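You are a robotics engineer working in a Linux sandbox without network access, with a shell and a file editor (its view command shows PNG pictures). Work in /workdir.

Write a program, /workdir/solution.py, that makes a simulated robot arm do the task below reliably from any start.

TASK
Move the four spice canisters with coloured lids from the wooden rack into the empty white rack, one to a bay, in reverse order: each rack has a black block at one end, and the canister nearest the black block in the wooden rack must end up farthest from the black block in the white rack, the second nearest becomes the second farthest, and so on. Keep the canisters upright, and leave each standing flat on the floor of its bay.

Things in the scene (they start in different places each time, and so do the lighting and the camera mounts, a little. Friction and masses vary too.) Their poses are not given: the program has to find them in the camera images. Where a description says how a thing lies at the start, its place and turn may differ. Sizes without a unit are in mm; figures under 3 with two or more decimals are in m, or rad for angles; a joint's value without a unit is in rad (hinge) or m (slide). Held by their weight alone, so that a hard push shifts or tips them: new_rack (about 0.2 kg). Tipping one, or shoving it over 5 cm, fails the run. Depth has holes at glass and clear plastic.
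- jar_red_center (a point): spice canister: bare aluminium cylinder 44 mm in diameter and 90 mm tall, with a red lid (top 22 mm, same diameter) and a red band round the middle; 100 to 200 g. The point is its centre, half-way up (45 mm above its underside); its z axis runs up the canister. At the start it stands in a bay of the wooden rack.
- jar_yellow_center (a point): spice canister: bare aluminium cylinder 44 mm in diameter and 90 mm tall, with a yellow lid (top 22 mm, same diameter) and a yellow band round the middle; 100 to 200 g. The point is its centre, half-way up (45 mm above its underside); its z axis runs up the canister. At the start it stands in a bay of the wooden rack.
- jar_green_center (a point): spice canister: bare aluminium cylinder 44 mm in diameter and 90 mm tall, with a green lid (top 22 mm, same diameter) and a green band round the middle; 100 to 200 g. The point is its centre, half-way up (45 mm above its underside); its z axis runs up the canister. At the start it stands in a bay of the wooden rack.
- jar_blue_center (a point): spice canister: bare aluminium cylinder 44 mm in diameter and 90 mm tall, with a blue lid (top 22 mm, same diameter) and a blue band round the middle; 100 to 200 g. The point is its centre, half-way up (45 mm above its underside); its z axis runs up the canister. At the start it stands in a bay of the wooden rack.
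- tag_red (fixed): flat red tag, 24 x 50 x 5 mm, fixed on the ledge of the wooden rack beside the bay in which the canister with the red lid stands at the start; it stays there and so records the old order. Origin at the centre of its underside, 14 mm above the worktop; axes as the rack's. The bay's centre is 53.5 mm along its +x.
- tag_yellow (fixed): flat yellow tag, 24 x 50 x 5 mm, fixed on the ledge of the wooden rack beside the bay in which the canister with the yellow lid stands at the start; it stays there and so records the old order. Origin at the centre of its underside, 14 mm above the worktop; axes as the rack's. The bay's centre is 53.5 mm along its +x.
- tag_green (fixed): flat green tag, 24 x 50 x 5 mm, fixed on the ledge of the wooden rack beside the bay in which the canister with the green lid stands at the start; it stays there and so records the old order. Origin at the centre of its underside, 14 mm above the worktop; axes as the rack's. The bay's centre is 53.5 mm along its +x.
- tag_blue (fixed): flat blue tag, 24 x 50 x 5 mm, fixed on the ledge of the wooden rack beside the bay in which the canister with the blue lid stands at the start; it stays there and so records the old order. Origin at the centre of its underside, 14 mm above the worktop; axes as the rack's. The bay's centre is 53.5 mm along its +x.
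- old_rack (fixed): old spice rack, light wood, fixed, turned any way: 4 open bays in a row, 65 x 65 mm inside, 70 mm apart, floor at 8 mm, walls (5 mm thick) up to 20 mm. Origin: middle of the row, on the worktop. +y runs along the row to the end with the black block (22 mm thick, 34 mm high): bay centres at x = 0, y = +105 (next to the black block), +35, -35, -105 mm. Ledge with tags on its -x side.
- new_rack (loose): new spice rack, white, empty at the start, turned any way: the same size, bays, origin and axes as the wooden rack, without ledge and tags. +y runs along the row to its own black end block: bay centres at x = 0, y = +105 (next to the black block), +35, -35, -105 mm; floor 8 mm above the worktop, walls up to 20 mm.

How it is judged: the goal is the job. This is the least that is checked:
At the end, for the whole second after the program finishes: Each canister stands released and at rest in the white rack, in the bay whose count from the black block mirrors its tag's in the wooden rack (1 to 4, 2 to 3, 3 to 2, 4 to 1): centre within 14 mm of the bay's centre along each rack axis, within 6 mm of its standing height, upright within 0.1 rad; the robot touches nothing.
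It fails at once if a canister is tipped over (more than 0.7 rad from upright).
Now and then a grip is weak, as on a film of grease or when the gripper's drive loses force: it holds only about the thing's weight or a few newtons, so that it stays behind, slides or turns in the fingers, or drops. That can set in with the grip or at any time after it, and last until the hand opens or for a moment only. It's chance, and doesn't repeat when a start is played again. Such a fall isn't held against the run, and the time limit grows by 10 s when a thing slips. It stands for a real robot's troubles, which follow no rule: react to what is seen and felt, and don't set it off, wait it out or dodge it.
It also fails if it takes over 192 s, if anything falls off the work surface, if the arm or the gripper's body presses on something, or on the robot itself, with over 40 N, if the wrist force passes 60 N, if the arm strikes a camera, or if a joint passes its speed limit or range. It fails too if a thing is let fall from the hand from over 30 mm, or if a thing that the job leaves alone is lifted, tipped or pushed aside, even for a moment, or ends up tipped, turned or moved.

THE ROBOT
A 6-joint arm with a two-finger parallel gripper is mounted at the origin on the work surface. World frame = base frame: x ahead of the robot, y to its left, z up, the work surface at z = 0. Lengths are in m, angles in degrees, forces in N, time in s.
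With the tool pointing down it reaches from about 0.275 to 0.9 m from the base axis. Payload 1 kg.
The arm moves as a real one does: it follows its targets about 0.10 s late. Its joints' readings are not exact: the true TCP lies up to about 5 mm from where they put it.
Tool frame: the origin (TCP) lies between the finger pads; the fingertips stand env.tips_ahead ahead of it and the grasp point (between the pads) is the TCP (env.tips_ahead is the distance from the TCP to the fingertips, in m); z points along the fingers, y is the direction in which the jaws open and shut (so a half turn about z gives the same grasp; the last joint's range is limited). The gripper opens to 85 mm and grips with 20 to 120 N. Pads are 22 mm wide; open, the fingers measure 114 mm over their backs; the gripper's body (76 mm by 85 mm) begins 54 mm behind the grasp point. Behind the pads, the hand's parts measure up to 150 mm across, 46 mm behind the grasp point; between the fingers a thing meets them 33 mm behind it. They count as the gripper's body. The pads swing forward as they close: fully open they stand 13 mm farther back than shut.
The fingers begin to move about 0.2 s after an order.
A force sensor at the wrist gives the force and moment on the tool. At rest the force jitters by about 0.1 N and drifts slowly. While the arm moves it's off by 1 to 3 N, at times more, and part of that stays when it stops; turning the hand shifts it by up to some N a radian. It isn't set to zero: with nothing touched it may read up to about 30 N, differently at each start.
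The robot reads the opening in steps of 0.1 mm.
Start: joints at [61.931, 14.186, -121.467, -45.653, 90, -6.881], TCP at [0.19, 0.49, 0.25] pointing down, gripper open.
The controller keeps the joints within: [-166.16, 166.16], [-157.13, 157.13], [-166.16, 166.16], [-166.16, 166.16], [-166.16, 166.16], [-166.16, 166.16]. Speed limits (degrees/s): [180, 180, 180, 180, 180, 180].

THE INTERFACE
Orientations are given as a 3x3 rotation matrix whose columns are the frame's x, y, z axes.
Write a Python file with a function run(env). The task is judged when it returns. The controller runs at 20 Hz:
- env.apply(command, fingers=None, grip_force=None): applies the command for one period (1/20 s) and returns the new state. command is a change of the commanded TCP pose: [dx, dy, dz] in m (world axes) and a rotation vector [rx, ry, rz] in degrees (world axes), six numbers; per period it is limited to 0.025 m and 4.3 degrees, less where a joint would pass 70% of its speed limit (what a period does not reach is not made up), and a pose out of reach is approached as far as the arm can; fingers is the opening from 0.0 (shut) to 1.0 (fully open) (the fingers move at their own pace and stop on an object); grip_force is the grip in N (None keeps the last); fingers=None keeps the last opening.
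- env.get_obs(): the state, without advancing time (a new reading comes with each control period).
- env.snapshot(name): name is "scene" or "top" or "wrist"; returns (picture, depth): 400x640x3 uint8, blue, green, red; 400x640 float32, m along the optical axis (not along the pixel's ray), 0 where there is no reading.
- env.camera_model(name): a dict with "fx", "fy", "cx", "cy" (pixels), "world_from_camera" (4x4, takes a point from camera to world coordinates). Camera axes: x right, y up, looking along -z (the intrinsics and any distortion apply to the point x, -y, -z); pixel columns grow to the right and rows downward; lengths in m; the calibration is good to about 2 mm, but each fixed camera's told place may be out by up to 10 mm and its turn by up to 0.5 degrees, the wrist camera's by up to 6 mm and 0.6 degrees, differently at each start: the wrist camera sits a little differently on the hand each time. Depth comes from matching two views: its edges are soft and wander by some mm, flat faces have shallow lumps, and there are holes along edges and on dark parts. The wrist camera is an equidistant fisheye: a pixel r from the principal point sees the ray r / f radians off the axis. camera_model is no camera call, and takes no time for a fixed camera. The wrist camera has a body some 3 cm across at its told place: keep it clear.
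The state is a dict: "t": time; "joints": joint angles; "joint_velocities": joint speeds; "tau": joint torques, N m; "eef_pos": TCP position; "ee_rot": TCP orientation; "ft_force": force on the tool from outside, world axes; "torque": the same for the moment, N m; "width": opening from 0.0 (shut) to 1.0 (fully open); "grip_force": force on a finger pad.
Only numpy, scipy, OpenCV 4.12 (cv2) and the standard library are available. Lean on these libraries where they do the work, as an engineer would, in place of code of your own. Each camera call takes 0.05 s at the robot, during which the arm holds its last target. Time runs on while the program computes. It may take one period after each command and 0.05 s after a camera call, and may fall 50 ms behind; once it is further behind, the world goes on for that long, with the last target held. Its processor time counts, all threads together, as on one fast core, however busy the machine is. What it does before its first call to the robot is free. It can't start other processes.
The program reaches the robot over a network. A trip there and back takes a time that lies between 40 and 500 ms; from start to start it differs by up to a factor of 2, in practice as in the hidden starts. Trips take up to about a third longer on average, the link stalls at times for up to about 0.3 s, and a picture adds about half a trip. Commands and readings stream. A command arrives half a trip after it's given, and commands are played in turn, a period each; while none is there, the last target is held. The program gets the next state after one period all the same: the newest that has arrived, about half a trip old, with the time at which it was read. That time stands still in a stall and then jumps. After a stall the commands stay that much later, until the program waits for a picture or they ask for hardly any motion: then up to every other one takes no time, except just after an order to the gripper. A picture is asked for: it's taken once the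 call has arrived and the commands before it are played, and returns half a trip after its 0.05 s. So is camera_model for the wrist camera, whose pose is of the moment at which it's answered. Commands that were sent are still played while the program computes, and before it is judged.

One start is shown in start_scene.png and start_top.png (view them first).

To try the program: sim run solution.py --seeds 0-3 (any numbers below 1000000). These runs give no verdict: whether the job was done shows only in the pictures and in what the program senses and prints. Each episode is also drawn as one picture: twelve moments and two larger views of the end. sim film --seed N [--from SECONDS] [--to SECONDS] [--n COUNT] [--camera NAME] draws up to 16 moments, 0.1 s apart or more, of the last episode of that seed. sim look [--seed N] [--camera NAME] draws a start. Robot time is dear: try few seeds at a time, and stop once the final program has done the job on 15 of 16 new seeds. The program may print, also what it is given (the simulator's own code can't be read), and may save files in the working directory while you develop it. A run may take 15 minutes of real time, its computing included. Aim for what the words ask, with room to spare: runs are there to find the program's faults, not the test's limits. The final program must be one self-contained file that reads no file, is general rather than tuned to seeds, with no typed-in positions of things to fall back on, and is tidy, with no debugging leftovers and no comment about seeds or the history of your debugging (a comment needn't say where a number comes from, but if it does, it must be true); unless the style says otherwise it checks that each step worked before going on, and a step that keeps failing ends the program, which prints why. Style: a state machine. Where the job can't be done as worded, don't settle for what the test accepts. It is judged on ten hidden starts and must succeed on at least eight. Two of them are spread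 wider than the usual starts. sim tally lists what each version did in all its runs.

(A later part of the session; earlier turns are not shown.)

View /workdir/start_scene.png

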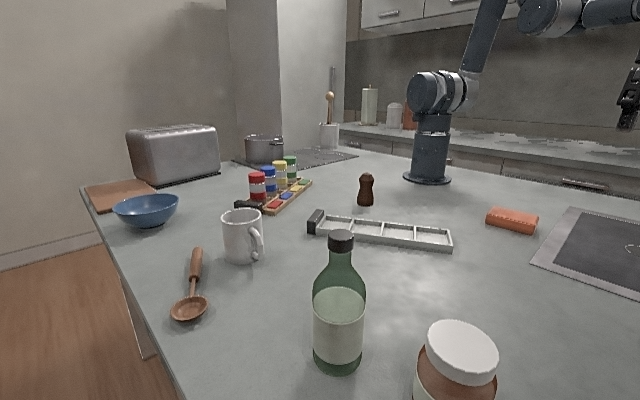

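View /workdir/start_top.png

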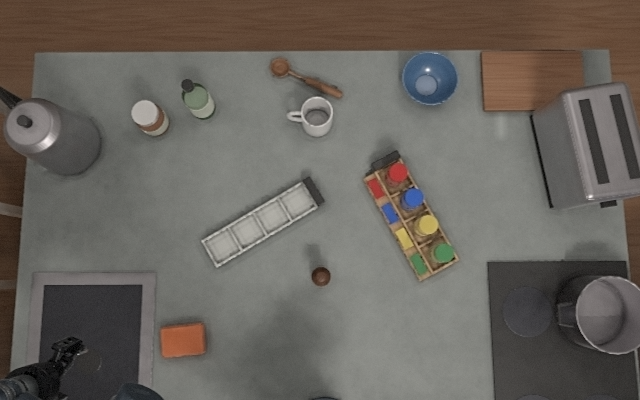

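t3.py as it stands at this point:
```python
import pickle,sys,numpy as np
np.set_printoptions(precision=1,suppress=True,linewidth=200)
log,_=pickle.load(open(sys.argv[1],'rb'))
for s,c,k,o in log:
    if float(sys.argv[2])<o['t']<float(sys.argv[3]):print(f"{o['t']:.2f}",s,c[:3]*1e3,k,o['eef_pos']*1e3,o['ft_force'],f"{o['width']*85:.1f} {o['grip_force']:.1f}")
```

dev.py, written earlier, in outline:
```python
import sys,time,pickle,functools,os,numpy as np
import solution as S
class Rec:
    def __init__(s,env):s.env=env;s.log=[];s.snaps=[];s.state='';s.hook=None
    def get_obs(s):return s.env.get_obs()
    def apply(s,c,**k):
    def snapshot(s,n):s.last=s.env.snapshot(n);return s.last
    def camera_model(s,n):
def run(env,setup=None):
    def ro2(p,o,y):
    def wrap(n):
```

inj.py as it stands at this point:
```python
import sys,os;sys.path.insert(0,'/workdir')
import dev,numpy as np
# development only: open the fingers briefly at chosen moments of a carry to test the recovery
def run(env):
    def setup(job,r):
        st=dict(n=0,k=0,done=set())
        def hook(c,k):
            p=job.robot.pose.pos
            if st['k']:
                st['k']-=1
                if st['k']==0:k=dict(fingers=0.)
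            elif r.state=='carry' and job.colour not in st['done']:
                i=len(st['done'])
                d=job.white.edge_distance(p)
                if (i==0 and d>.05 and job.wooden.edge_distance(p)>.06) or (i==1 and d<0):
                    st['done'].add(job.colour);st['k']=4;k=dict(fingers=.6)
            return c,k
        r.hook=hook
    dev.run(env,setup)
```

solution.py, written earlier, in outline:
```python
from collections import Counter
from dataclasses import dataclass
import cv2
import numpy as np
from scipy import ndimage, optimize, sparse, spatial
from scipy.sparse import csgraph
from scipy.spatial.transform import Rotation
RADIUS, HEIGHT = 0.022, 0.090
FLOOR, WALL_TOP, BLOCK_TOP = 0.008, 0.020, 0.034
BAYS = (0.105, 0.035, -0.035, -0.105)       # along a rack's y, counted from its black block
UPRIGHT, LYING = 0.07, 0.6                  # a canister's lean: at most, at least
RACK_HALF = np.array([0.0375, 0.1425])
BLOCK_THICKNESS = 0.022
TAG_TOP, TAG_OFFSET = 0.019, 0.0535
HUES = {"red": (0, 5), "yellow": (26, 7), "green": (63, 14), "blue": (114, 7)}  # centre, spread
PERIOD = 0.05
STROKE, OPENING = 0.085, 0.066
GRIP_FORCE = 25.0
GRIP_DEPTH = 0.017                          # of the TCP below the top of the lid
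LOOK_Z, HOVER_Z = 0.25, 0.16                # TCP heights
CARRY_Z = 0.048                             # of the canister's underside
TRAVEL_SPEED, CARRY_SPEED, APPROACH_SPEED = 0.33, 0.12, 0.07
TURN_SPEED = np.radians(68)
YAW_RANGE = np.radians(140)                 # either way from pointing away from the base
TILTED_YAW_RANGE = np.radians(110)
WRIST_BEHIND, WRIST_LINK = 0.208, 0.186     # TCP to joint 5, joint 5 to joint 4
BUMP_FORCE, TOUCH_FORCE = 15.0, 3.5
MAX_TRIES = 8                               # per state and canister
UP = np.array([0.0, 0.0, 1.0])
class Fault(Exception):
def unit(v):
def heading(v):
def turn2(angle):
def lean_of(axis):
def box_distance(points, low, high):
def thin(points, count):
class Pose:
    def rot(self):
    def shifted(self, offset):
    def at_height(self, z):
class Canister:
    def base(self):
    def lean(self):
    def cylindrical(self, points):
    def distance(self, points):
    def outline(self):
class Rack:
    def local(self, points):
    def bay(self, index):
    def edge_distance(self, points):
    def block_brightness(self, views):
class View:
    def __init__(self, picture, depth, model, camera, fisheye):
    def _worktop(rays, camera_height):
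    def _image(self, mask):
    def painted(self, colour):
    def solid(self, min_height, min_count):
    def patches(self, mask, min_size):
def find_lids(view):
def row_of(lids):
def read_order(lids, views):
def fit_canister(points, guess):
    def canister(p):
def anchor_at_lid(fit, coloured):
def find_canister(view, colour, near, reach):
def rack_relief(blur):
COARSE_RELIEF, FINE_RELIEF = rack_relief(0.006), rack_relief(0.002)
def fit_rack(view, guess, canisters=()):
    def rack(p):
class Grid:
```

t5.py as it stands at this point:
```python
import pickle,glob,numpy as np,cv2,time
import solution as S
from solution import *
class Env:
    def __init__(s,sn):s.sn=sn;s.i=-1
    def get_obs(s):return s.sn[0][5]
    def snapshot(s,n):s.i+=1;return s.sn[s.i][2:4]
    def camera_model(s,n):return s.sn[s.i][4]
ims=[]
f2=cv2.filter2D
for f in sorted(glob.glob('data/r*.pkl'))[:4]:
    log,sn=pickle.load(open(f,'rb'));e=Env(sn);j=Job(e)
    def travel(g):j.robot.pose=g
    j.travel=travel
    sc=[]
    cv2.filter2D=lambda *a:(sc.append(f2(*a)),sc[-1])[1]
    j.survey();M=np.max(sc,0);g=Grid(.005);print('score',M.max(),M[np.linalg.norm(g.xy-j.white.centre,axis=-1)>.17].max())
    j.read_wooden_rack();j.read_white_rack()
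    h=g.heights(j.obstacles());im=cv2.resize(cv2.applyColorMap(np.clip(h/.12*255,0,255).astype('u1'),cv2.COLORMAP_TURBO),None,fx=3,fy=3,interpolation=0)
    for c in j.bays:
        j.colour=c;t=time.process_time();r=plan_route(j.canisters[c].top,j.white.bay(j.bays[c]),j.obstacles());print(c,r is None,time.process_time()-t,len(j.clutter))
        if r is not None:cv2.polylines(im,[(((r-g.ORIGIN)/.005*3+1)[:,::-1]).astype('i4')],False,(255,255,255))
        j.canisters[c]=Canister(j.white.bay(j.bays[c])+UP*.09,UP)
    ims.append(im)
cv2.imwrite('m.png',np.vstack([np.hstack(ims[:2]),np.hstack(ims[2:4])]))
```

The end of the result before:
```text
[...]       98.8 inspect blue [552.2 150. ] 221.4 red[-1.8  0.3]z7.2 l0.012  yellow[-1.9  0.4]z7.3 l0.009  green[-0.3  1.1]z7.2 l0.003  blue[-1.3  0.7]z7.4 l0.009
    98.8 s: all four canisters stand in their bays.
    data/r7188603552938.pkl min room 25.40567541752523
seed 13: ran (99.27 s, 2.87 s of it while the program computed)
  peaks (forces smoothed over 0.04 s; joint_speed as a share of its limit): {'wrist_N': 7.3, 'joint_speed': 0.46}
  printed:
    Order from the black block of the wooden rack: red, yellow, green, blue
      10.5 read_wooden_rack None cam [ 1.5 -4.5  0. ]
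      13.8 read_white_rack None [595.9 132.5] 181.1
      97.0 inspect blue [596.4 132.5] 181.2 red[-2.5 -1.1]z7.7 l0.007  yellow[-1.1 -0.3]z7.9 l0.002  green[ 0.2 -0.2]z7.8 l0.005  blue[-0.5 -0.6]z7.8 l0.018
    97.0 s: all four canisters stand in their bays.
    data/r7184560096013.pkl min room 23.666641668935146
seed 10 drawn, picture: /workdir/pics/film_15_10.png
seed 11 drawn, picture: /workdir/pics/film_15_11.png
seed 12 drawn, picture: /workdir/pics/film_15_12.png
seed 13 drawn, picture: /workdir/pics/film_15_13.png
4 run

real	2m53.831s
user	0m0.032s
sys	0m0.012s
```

```bash
cd /workdir; cat > ends.py <<'E'
import sys,cv2,numpy as np
ims=[cv2.resize(cv2.imread(f)[675:],None,fx=.75,fy=.75,interpolation=cv2.INTER_AREA) for f in sys.argv[1:]]
if len(ims)%2:ims.append(ims[0]*0)
cv2.imwrite('m.png',np.vstack([np.hstack(ims[i:i+2]) for i in range(0,len(ims),2)]))
E
python3 ends.py pics/film_15_1*.png; python3 t3.py data/r7207485995495.pkl 37.5 46 | awk 'NR%2==0'
cat > weak.py <<'E'
import pickle,sys,numpy as np
for f in sys.argv[1:]:
    log,_=pickle.load(open(f,'rb'));prev=False
    for s,c,k,o in log:
        w=s in('lift','carry','carry_high','align','lower') and o['grip_force']<15
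        if w and not prev:print(f,'weak',s,o['t'],o['eef_pos'].round(3),o['grip_force'])
        prev=w
E
python3 weak.py data/r71* data/r72*
```

View /workdir/m.png

```text
37.56 grasp [ 0.   0.  -3.3] {} [587.7 207.7 117.6] [ 6.4 30.8 18.6] 66.0 0.0
37.67 grasp [ 0.   0.  -3.3] {} [587.9 207.5 109.9] [ 7.2 30.5 17.4] 66.0 0.0
37.77 grasp [ 0.   0.  -2.9] {} [588.  207.3 103.8] [ 5.9 31.7 18.2] 66.0 0.0
37.87 grasp [ 0.   0.  -1.7] {} [588.1 207.2  97.2] [ 6.  30.6 18.1] 66.0 0.0
37.95 grasp [ 0.   0.  -0.4] {} [588.1 207.1  91.7] [ 6.2 31.8 17.9] 66.0 0.0
38.08 grasp [0. 0. 0.] {} [587.8 207.   84.3] [ 5.6 30.6 17.4] 66.0 0.0
38.17 grasp [0. 0. 0.] {} [587.7 207.   81.5] [ 5.9 30.8 18.1] 66.0 0.0
38.27 grasp [0. 0. 0.] {} [588.  207.1  81.1] [ 6.  31.  17.9] 66.0 0.0
38.37 grasp [0. 0. 0.] {} [588.2 207.1  81.2] [ 6.1 30.8 18. ] 66.0 0.0
38.47 grasp [0. 0. 0.] {} [588.1 207.1  81.2] [ 5.7 31.2 18.1] 66.0 0.0
38.57 grasp [0. 0. 0.] {} [588.1 207.1  81.1] [ 5.8 30.8 17.9] 66.0 0.0
38.67 grasp [0. 0. 0.] {} [588.2 207.1  81.2] [ 6.1 30.9 17.9] 63.6 0.0
38.75 grasp [0. 0. 0.] {} [588.1 207.1  81.1] [ 5.8 30.9 17.6] 53.0 0.0
38.86 grasp [0. 0. 0.] {} [588.3 207.2  81.4] [ 6.1 31.4 18. ] 43.1 26.6
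38.97 grasp [0. 0. 0.] {} [588.3 207.2  81.4] [ 6.  31.3 18.4] 43.1 26.7
39.08 lift [0.  0.  0.4] {} [588.2 207.2  81.2] [ 6.1 31.3 18.7] 43.6 8.6
39.72 lift [0. 0. 0.] {} [588.1 207.2  81.2] [ 5.8 31.2 18.1] 43.7 4.2
40.42 align [0. 0. 0.] {} [587.9 207.1  81.2] [ 6.3 31.1 18. ] 43.7 4.2
40.52 lower [ 0.   0.  -0.6] {} [587.7 207.   81.2] [ 6.4 30.9 17.5] 43.7 4.2
40.63 lower [ 0.   0.  -0.2] {} [587.7 207.   81.2] [ 6.2 31.1 17.6] 43.7 4.1
40.73 lower [ 0.   0.  -0.1] {} [587.7 207.   81.2] [ 6.3 30.9 18. ] 43.7 4.2
40.82 lower [ 0.  0. -0.] {} [587.7 207.   81.2] [ 5.9 31.2 17.9] 43.7 4.2
40.92 lower [ 0.  0. -0.] {} [587.8 207.   80.8] [ 6.2 31.  18.3] 43.7 4.3
41.03 lower [ 0.   0.  -0.3] {} [587.8 207.   80.1] [ 5.8 31.1 18.4] 43.7 4.4
41.12 lower [ 0.   0.  -0.3] {} [587.8 207.   79.7] [ 6.1 30.9 18.5] 43.7 4.3
41.23 lower [ 0.   0.  -0.2] {} [587.8 207.   79.3] [ 5.8 30.6 18.4] 43.7 4.2
41.31 lower [ 0.   0.  -0.2] {} [587.8 207.   78.8] [ 6.2 30.9 18.3] 43.7 4.2
41.42 lower [ 0.   0.  -0.3] {} [587.8 207.   78.1] [ 5.9 30.9 18.5] 43.7 4.2
41.53 lower [ 0.   0.  -0.3] {} [587.8 207.   77.5] [ 6.1 31.1 18.6] 43.7 4.2
42.27 lower [0. 0. 0.] {} [587.6 207.   76.2] [ 6.3 30.9 17.9] 43.7 4.1
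42.38 release [0. 0. 0.] {} [587.6 207.   76.2] [ 6.5 30.8 17.8] 43.7 4.1
42.48 release [0. 0. 0.] {} [587.6 207.   76.2] [ 6.3 30.9 17.4] 43.7 4.1
42.58 release [0. 0. 0.] {} [587.6 207.   76.2] [ 6.5 30.8 17.4] 43.7 4.1
42.67 release [0. 0. 0.] {} [587.6 206.9  76.2] [ 6.2 30.6 17.8] 46.0 0.0
42.78 release [0. 0. 0.] {} [587.7 206.9  76.3] [ 6.  30.2 17.9] 61.6 0.0
42.88 release [0.  0.  0.1] {} [587.9 206.9  76.7] [ 6.  30.7 18. ] 66.0 0.0
42.97 release [0.  0.  0.9] {} [587.9 207.   76.8] [ 6.  31.  17.9] 66.0 0.0
43.08 release [0.  0.  2.4] {} [588.2 207.1  77.1] [ 6.2 30.9 18.4] 66.0 0.0
43.16 release [0.  0.  3.2] {} [588.2 207.   77.3] [ 6.2 30.9 18.2] 66.0 0.0
43.27 release [0.  0.  3.3] {} [587.9 207.   79. ] [ 6.  30.8 17.5] 66.0 0.0
43.38 release [0.  0.  3.3] {} [588.1 207.   83.8] [ 5.8 30.7 18.1] 66.0 0.0
43.47 release [0.  0.  3.3] {} [588.3 207.1  90. ] [ 6.2 31.1 17.5] 66.0 0.0
43.58 release [0.  0.  3.3] {} [588.2 207.   97.3] [ 5.8 31.  18.6] 66.0 0.0
43.67 release [0.  0.  2.9] {} [587.9 207.  103.7] [ 6.2 30.6 17.8] 66.0 0.0
43.77 release [0.  0.  1.7] {} [588.  207.  110.4] [ 5.9 30.8 18.1] 66.0 0.0
43.88 release [0.  0.  0.4] {} [588. 207. 117.] [ 5.8 30.9 17.8] 66.0 0.0
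43.98 release [0.  0.  0.1] {} [588.2 207.1 123. ] [ 5.6 31.  17.9] 66.0 0.0
44.07 release [0.  0.  1.6] {} [588.3 207.1 126.3] [ 5.9 31.2 18.2] 66.0 0.0
44.17 release [0.  0.  3.9] {} [588. 207. 127.] [ 5.9 31.1 18.4] 66.0 0.0
44.28 release [0.  0.  5.2] {} [587.5 206.9 126.9] [ 5.6 31.  17.9] 66.0 0.0
44.38 release [0.  0.  3.9] {} [587.2 206.8 129.5] [ 5.8 30.3 16.8] 66.0 0.0
44.48 release [0.  0.  1.6] {} [587.6 206.9 137.6] [ 5.5 30.2 17.5] 66.0 0.0
44.58 release [0.  0.  0.1] {} [588.4 207.1 148.8] [ 6.6 31.1 18.4] 66.0 0.0
44.67 release [-0.  0.  0.] {} [588.8 207.2 157.6] [ 6.4 31.  18.7] 66.0 0.0
44.78 release [-0.1  0.1  0. ] {} [588.4 207.1 160.5] [ 6.2 30.9 18.5] 66.0 0.0
44.88 release [-0.1  0.1  0. ] {} [587.8 207.  159.9] [ 6.3 31.1 17.9] 66.0 0.0
44.98 release [-0.  0.  0.] {} [588.  207.  160.2] [ 6.5 31.3 17.9] 66.0 0.0
45.67 grasp [0. 0. 0.] {'fingers': 0.7764705882352941} [587.9 207.  160.1] [ 6.3 30.9 17.8] 66.0 0.0
45.78 grasp [ 0.  -0.1  0. ] {} [587.9 207.  160. ] [ 6.1 31.4 17.7] 66.0 0.0
45.88 grasp [ 0.  -0.2  0. ] {} [587.9 207.  160.1] [ 6.  30.8 17.6] 66.0 0.0
45.98 grasp [ 0.  -0.1  0. ] {} [587.9 207.  160.1] [ 6.  31.  17.8] 66.0 0.0
data/r7207485995495.pkl weak lift 39.075 [0.588 0.207 0.081] 8.638731837272644
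data/r7207485995495.pkl weak align 40.425 [0.588 0.207 0.081] 4.178073853254318
```

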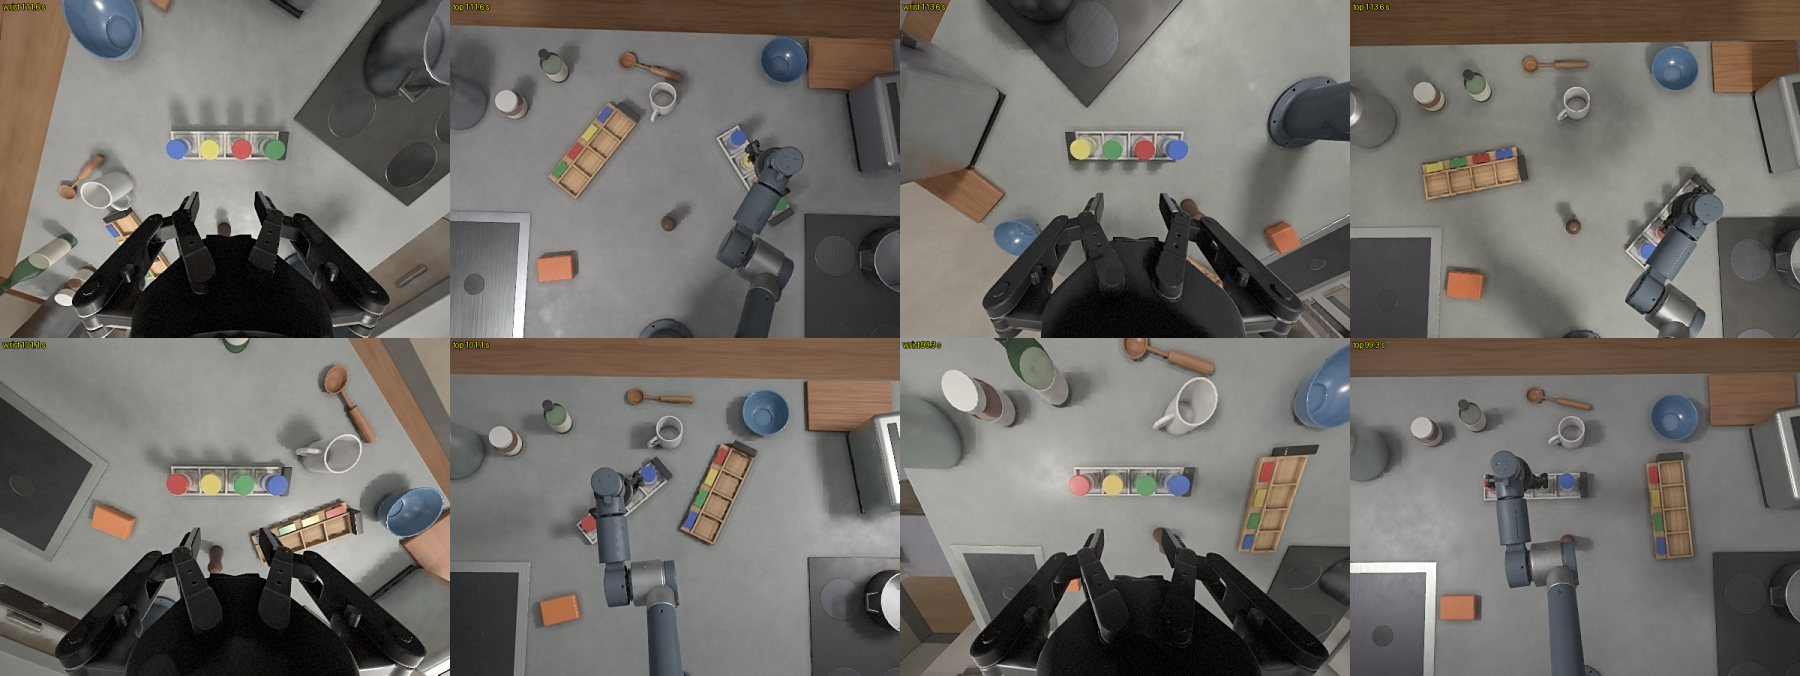

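```bash
cd /workdir; cat > t6.py <<'E'
import pickle,glob,numpy as np,cv2,sys
from solution import *
for f in sorted(glob.glob(sys.argv[1])):
  log,sn=pickle.load(open(f,'rb'));R={c:[] for c in HUES};other=[]
  for tag,n,im,d,m,o in sn:
    if d.dtype!=np.float32:d=d.astype('f4')/1e4
    v=View(im,d,m,m['world_from_camera'],n=='wrist')
    for z in {.098,round(o['eef_pos'][2]+.017,3) if tag in('lift','align') else .098}:
     for p in [0]:
      k=abs(v.points[:,2]-z)<(.008 if n=='top' else .002)
      nl,l,st,_=cv2.connectedComponentsWithStats(v._image(k));l=l[v.valid]
      for i in range(1,nl):
        if st[i,4]<(100 if n=='top' else 400):continue
        q=v.points[l==i];s=cv2.minAreaRect((q[:,:2]*1e3).astype('f4'))[1]
        if min(s)<(25 if n=='top' else 40) or max(s)>50 or q[:,0].mean()>.7:continue
        h=v.hsv[l==i];h[:,0]=(h[:,0]+20)%180-20;md=np.median(h,0)
        c=min(HUES,key=lambda c:abs(HUES[c][0]-md[0]));R[c].append([md[0],np.percentile(h[:,1],15),md[2]])
  print(f[-10:],*[f'{c} H{np.min(r,0)[0]:.0f}-{np.max(r,0)[0]:.0f} S>{np.min(r,0)[1]:.0f} V{np.min(r,0)[2]:.0f}-{np.max(r,0)[2]:.0f} |' for c,r in R.items()])
E
python3 t6.py 'data/r*.pkl' > t6.out 2>&1 &
cat > inj.py <<'E'
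import sys,os;sys.path.insert(0,'/workdir')
import dev,numpy as np
dev.VERB=True
# development only: open the fingers briefly at chosen moments to test the recovery
def run(env):
    def setup(job,r):
        st=dict(k=0,done=set())
        def hook(c,k):
            p=job.robot.pose.pos
            if st['k']:
                st['k']-=1
                if st['k']==0:k=dict(fingers=0.)
            elif job.colour and job.colour not in st['done']:
                i=len(st['done']);d=job.white.edge_distance(p);cy=r.state=='carry'
                bare=cy and d>.06 and job.wooden.edge_distance(p)>.06
                A=job.white.centre[1]<0
                if ((bare if i<3 else r.state=='lower') if A else (cy and d<0 if i==0 else r.state=='lower' and i==1)):
                    st['done'].add(job.colour);st['k']=4;k=dict(fingers=.56)
            return c,k
        r.hook=hook
    dev.run(env,setup)
E
sim run inj.py --seeds 4-5; wait; cat t6.out
```

```text
seed 4: ran (194.63 s, 4.22 s of it while the program computed)
  peaks (forces smoothed over 0.04 s; joint_speed as a share of its limit): {'wrist_N': 9.68, 'joint_speed': 0.4}
  printed:
      0.0 survey None 
    Order from the black block of the wooden rack: blue, green, yellow, red
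      9.3 read_wooden_rack None cam [-1.3 -2.2  0. ]
      12.2 read_white_rack None [ 512.  -109.9] 243.5
      19.1 grasp blue dF[1.5 1.9 1.4] z0.081 room 25 j6 74
      21.3 lift blue [  0.7  -0.2 -16.6] [ 0.1 -0. ] dF[0.7 0.7 3.3]
      23.2 carry blue dF[1.  1.4 1.6] z0.121 room 44 j6 62
    23.2 s, carry, blue: the canister slipped out of the fingers
      24.9 recover blue 
      26.1 search blue [508.   99.5  -0.1] lean 0.003
      31.9 grasp blue dF[0.8 1.7 3.7] z0.073 room 35 j6 64
      34.2 lift blue [  0.   -0.3 -16.7] [ 0.1 -0.2] dF[0.9 0.8 3.5]
      36.5 carry blue dF[0.8 1.3 1. ] z0.121 room 44 j6 43
      37.3 align blue [  0.1  -0.  -17. ] [-0.   0.2] dF[0. 0. 0.]
      42.7 lower blue [  0.8  -0.6 -16.9] [-0.1  0. ] dF[1.6 0.7 7.2]
      45.4 release blue [418.4 -63.5   7.9] lean 0.013
      51.8 grasp green dF[2.1 2.  1.2] z0.081 room 29 j6 80
      53.9 lift green [  0.1  -0.3 -16.5] [ 0.2 -0.1] dF[0.7 0.5 3.6]
      56.5 carry green dF[1.4 0.9 1.3] z0.121 room 27 j6 45
    56.5 s, carry, green: the canister slipped out of the fingers
      58.2 recover green 
      59.4 search green [539.9  45.5  21.1] lean 1.568
      67.1 grasp green dF[1.4 2.  2. ] z0.028 room 18 j6 63
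      67.1 lift green [18.2 -0.  -2.4] [49.6  0. ] dF[0. 0. 0.]
      69.8 stand_up green 
      76.1 carry_high green 
      76.8 align green [20.7 -0.9  1.6] [49.6  0.5] dF[0. 0. 0.]
      82.6 lower green [20.7 -2.   1.9] [49.7  0.1] dF[1.2 0.8 7.2]
      87.4 release green [559.7  25.2  -0. ] lean 0.005
      92.9 grasp green dF[1.1 0.7 4.1] z0.073 room 71 j6 86
      95.2 lift green [  0.5  -0.3 -16.8] [ 0.2 -0. ] dF[0.6 1.  3.6]
      97.6 carry green dF[0.9 1.2 1.1] z0.121 room 26 j6 19
      98.4 align green [  0.8   0.1 -17.3] [ 0.  -0.3] dF[0. 0. 0.]
      104.0 lower green [  1.8  -0.1 -16.9] [0.1 0.2] dF[2.1 0.8 8.3]
      107.0 release green [481.5 -95.    8.1] lean 0.004
      114.1 grasp yellow dF[1.3 5.2 2. ] z0.081 room 26 j6 95
      116.2 lift yellow [  0.3  -0.3 -16.7] [ 0.4 -0. ] dF[1.2 0.9 3.8]
      119.4 carry yellow dF[1.4 1.4 1.9] z0.121 room 26 j6 49
    119.4 s, carry, yellow: the canister slipped out of the fingers
      121.1 recover yellow 
      122.3 search yellow [547.9  42.3  21. ] lean 1.564
      130.1 grasp yellow dF[1.2 1.9 1.3] z0.028 room 8 j6 41
      130.1 lift yellow [16.9 -0.  -7.1] [40.4  0. ] dF[0. 0. 0.]
      132.8 stand_up yellow 
      139.0 carry_high yellow 
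      139.7 align yellow [20.2 -1.1 -4.5] [40.7  0.2] dF[0. 0. 0.]
      145.7 lower yellow [20.3 -1.4 -4.1] [40.7  0.4] dF[1.2 0.7 6.7]
      150.4 release yellow [578.4  13.9   0. ] lean 0.006
      155.9 grasp yellow dF[1.  1.2 3.2] z0.073 room 56 j6 70
      158.2 lift yellow [  0.3  -0.2 -16.8] [0.1 0.1] dF[0.6 0.6 2.8]
      160.4 carry yellow dF[0.8 1.6 1. ] z0.121 room 26 j6 18
      161.3 align yellow [  0.7   0.1 -16.9] [ 0.4 -0.2] dF[0. 0. 0.]
      166.5 lower yellow [  1.5  -0.  -16.9] [0.  0.1] dF[1.7 0.7 8.2]
      169.3 release yellow [ 544. -127.    8.] lean 0.002
      176.2 grasp red dF[1.3 2.1 1.2] z0.081 room 26 j6 71
      178.4 lift red [  0.7  -0.3 -16.7] [ 0.3 -0.2] dF[1.  0.7 2.5]
      184.4 carry red dF[1.3 1.  1. ] z0.121 room 25 j6 17
      185.2 align red [  0.7  -0.2 -13.6] [ 0.3 -0.3] dF[0. 0. 0.]
      185.9 lower red [  0.7  -0.2 -13.6] [ 0.3 -0.3] dF[0.4 0.7 1.5]
    185.9 s, lower, red: the canister slipped out of the fingers
      187.7 recover red 
      189.4 search red [ 611.1 -157.     8. ] lean 0.007
      192.2 inspect red [ 512.2 -110.2] 243.3 blue[-0.4  1.5]z7.9 l0.018  green[0.4 1. ]z7.9 l0.003  yellow[-0.3  2. ]z7.9 l0.008  red[-2.6  5.9]z7.9 l0.006
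    192.2 s: all four canisters stand in their bays.
    data/r7478039191557.pkl min room 7.7297370650449
seed 5: ran (143.92 s, 3.32 s of it while the program computed)
  peaks (forces smoothed over 0.04 s; joint_speed as a share of its limit): {'wrist_N': 3.31, 'joint_speed': 0.7}
  printed:
      0.0 survey None 
    Order from the black block of the wooden rack: green, blue, yellow, red
      10.7 read_wooden_rack None cam [-3.3 -3.8  0. ]
      14.5 read_white_rack None [614.2 203.5] 196.4
      22.1 grasp green dF[2.4 2.  1.6] z0.082 room 29 j6 -42
      24.2 lift green [  0.2  -0.2 -16.9] [ 0.4 -0.3] dF[0.9 0.9 3.3]
      29.5 carry green dF[1.6 1.3 2. ] z0.121 room 42 j6 7
    29.5 s, carry, green: the canister slipped out of the fingers
      31.2 recover green 
      32.3 search green [688.6 144.3  21.4] lean 1.565
      34.5 inspect green [613.4 203.5] 196.8 green[-55.  183.3]z21.4 l1.565  blue[226.2 434.6]z8.0 l0.000  yellow[302.8 362.5]z8.0 l0.000  red[365.1 285.5]z8.0 l0.000
      37.1 grasp green dF[1.6 1.  1.6] z0.160 room 31 j6 -18
      47.6 grasp green dF[2.5 1.6 2.3] z0.029 room 25 j6 -13
    47.6 s, grasp, green: the arm does not reach its target
      48.4 recover green 
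      54.3 search green [690.2 125.5  21.6] lean 1.571
      65.2 grasp green dF[2.7 1.2 2.9] z0.029 room 31 j6 -8
    65.2 s, grasp, green: the arm does not reach its target
      66.0 recover green 
      71.8 search green [690.7 125.9  21.3] lean 1.565
      82.7 grasp green dF[3.6 1.3 2.9] z0.029 room 32 j6 -8
    82.7 s, grasp, green: the arm does not reach its target
      83.5 recover green 
      89.2 search green [690.6 126.2  21.2] lean 1.566
      100.2 grasp green dF[3.7 1.1 2.8] z0.029 room 31 j6 -8
    100.2 s, grasp, green: the arm does not reach its target
      101.0 recover green 
      106.7 search green [690.6 126.3  21.4] lean 1.567
      117.6 grasp green dF[2.1 1.4 2.6] z0.029 room 31 j6 -8
    117.6 s, grasp, green: the arm does not reach its target
      118.3 recover green 
      124.1 search green [690.9 126.1  21.4] lean 1.568
      135.1 grasp green dF[3.9 1.2 3. ] z0.029 room 31 j6 -8
    135.1 s, grasp, green: the arm does not reach its target
      135.9 recover green 
      141.6 search green [689.7 127.5  21.4] lean 1.565
    Giving up after 8 tries of grasp: the arm does not reach its target.
    data/r7392147351760.pkl min room 25.140642200498554
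seed 4 drawn, picture: /workdir/pics/film_17_4.png
seed 5 drawn, picture: /workdir/pics/film_17_5.png
2 run
916609.pkl red H1-1 S>110 V176-216 | yellow H26-26 S>94 V178-210 | green H62-63 S>82 V77-140 | blue H112-112 S>122 V168-168 |
640399.pkl red H1-1 S>115 V143-184 | yellow H24-25 S>94 V189-213 | green H60-62 S>63 V130-144 | blue H112-115 S>59 V153-176 |
754480.pkl red H1-1 S>128 V175-177 | yellow H22-22 S>117 V208-208 | green H62-62 S>81 V138-138 | blue H114-114 S>107 V166-166 |
Traceback (most recent call last):
  File "/workdir/t6.py", line 18, in <module>
    print(f[-10:],*[f'{c} H{np.min(r,0)[0]:.0f}-{np.max(r,0)[0]:.0f} S>{np.min(r,0)[1]:.0f} V{np.min(r,0)[2]:.0f}-{np.max(r,0)[2]:.0f} |' for c,r in R.items()])
                            ~~~~~~^^^^^
ValueError: zero-size array to reduction operation minimum which has no identity
```

```bash
cd /workdir; sim film --seed 4 --from 56.1 --to 56.9 --n 9 --camera wrist; sed -i 's/for c,r in R.items()\])/for c,r in R.items() if r])/' t6.py; python3 t6.py 'data/r7*.pkl'
```

View /workdir/pics/part_3_4.png

```text
picture: /workdir/pics/part_3_4.png
096013.pkl red H1-1 S>137 V85-179 | yellow H23-23 S>85 V159-187 | green H63-63 S>83 V110-138 | blue H112-112 S>116 V132-132 |
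552938.pkl red H1-1 S>134 V102-171 | yellow H25-26 S>117 V193-199 | green H64-64 S>84 V148-148 | blue H112-112 S>130 V144-165 |
283761.pkl red H1-1 S>129 V80-157 | yellow H27-27 S>112 V115-193 | green H63-64 S>88 V72-139 | blue H112-113 S>117 V90-163 |
995495.pkl red H1-3 S>57 V95-196 | yellow H27-27 S>49 V116-210 | green H61-63 S>75 V77-130 | blue H111-113 S>58 V151-171 |
351760.pkl red H1-1 S>141 V158-158 | yellow H22-22 S>121 V174-174 | green H63-65 S>88 V124-150 | blue H112-113 S>122 V144-177 |
191557.pkl red H1-1 S>129 V127-160 | yellow H22-22 S>113 V94-188 | green H58-63 S>33 V121-182 | blue H112-117 S>20 V85-225 |
```

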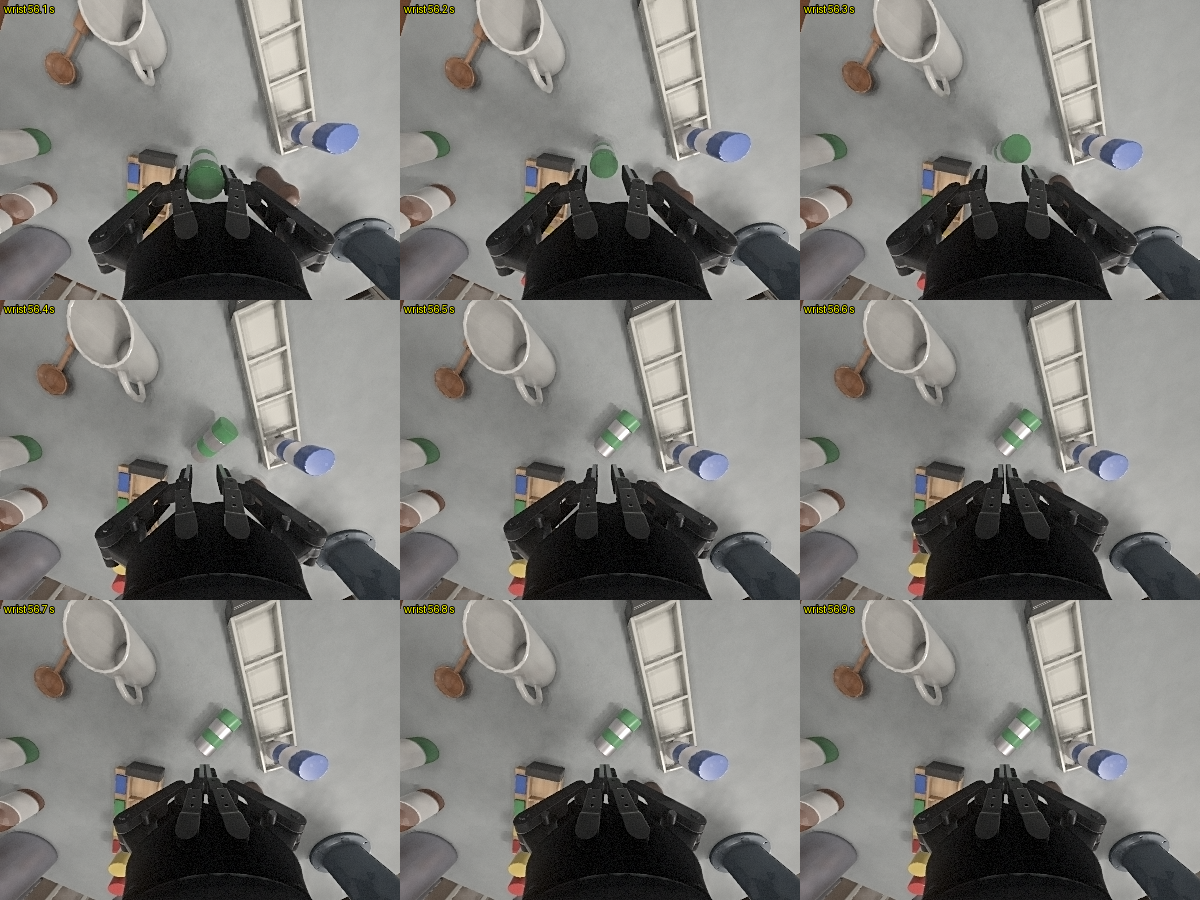

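```bash
cd /workdir; for s in $(seq 100 123); do sim look --seed $s --camera top; done | awk '{print $2}' > looks.txt; python3 - <<'E'
import cv2,numpy as np,pickle
ims=[cv2.imread(f.strip())[70:340,100:550] for f in open('looks.txt')]
cv2.imwrite('m.png',np.vstack([np.hstack(ims[i:i+4]) for i in range(0,24,4)]))
log,sn=pickle.load(open('data/r7478039191557.pkl','rb'))
ims=[cv2.resize(s[2],None,fx=.5,fy=.5,interpolation=cv2.INTER_AREA) for s in sn[:30]]
cv2.imwrite('m2.png',np.vstack([np.hstack(ims[i:i+5]) for i in range(0,30,5)]))
E
```

View /workdir/m.png

View /workdir/m2.png

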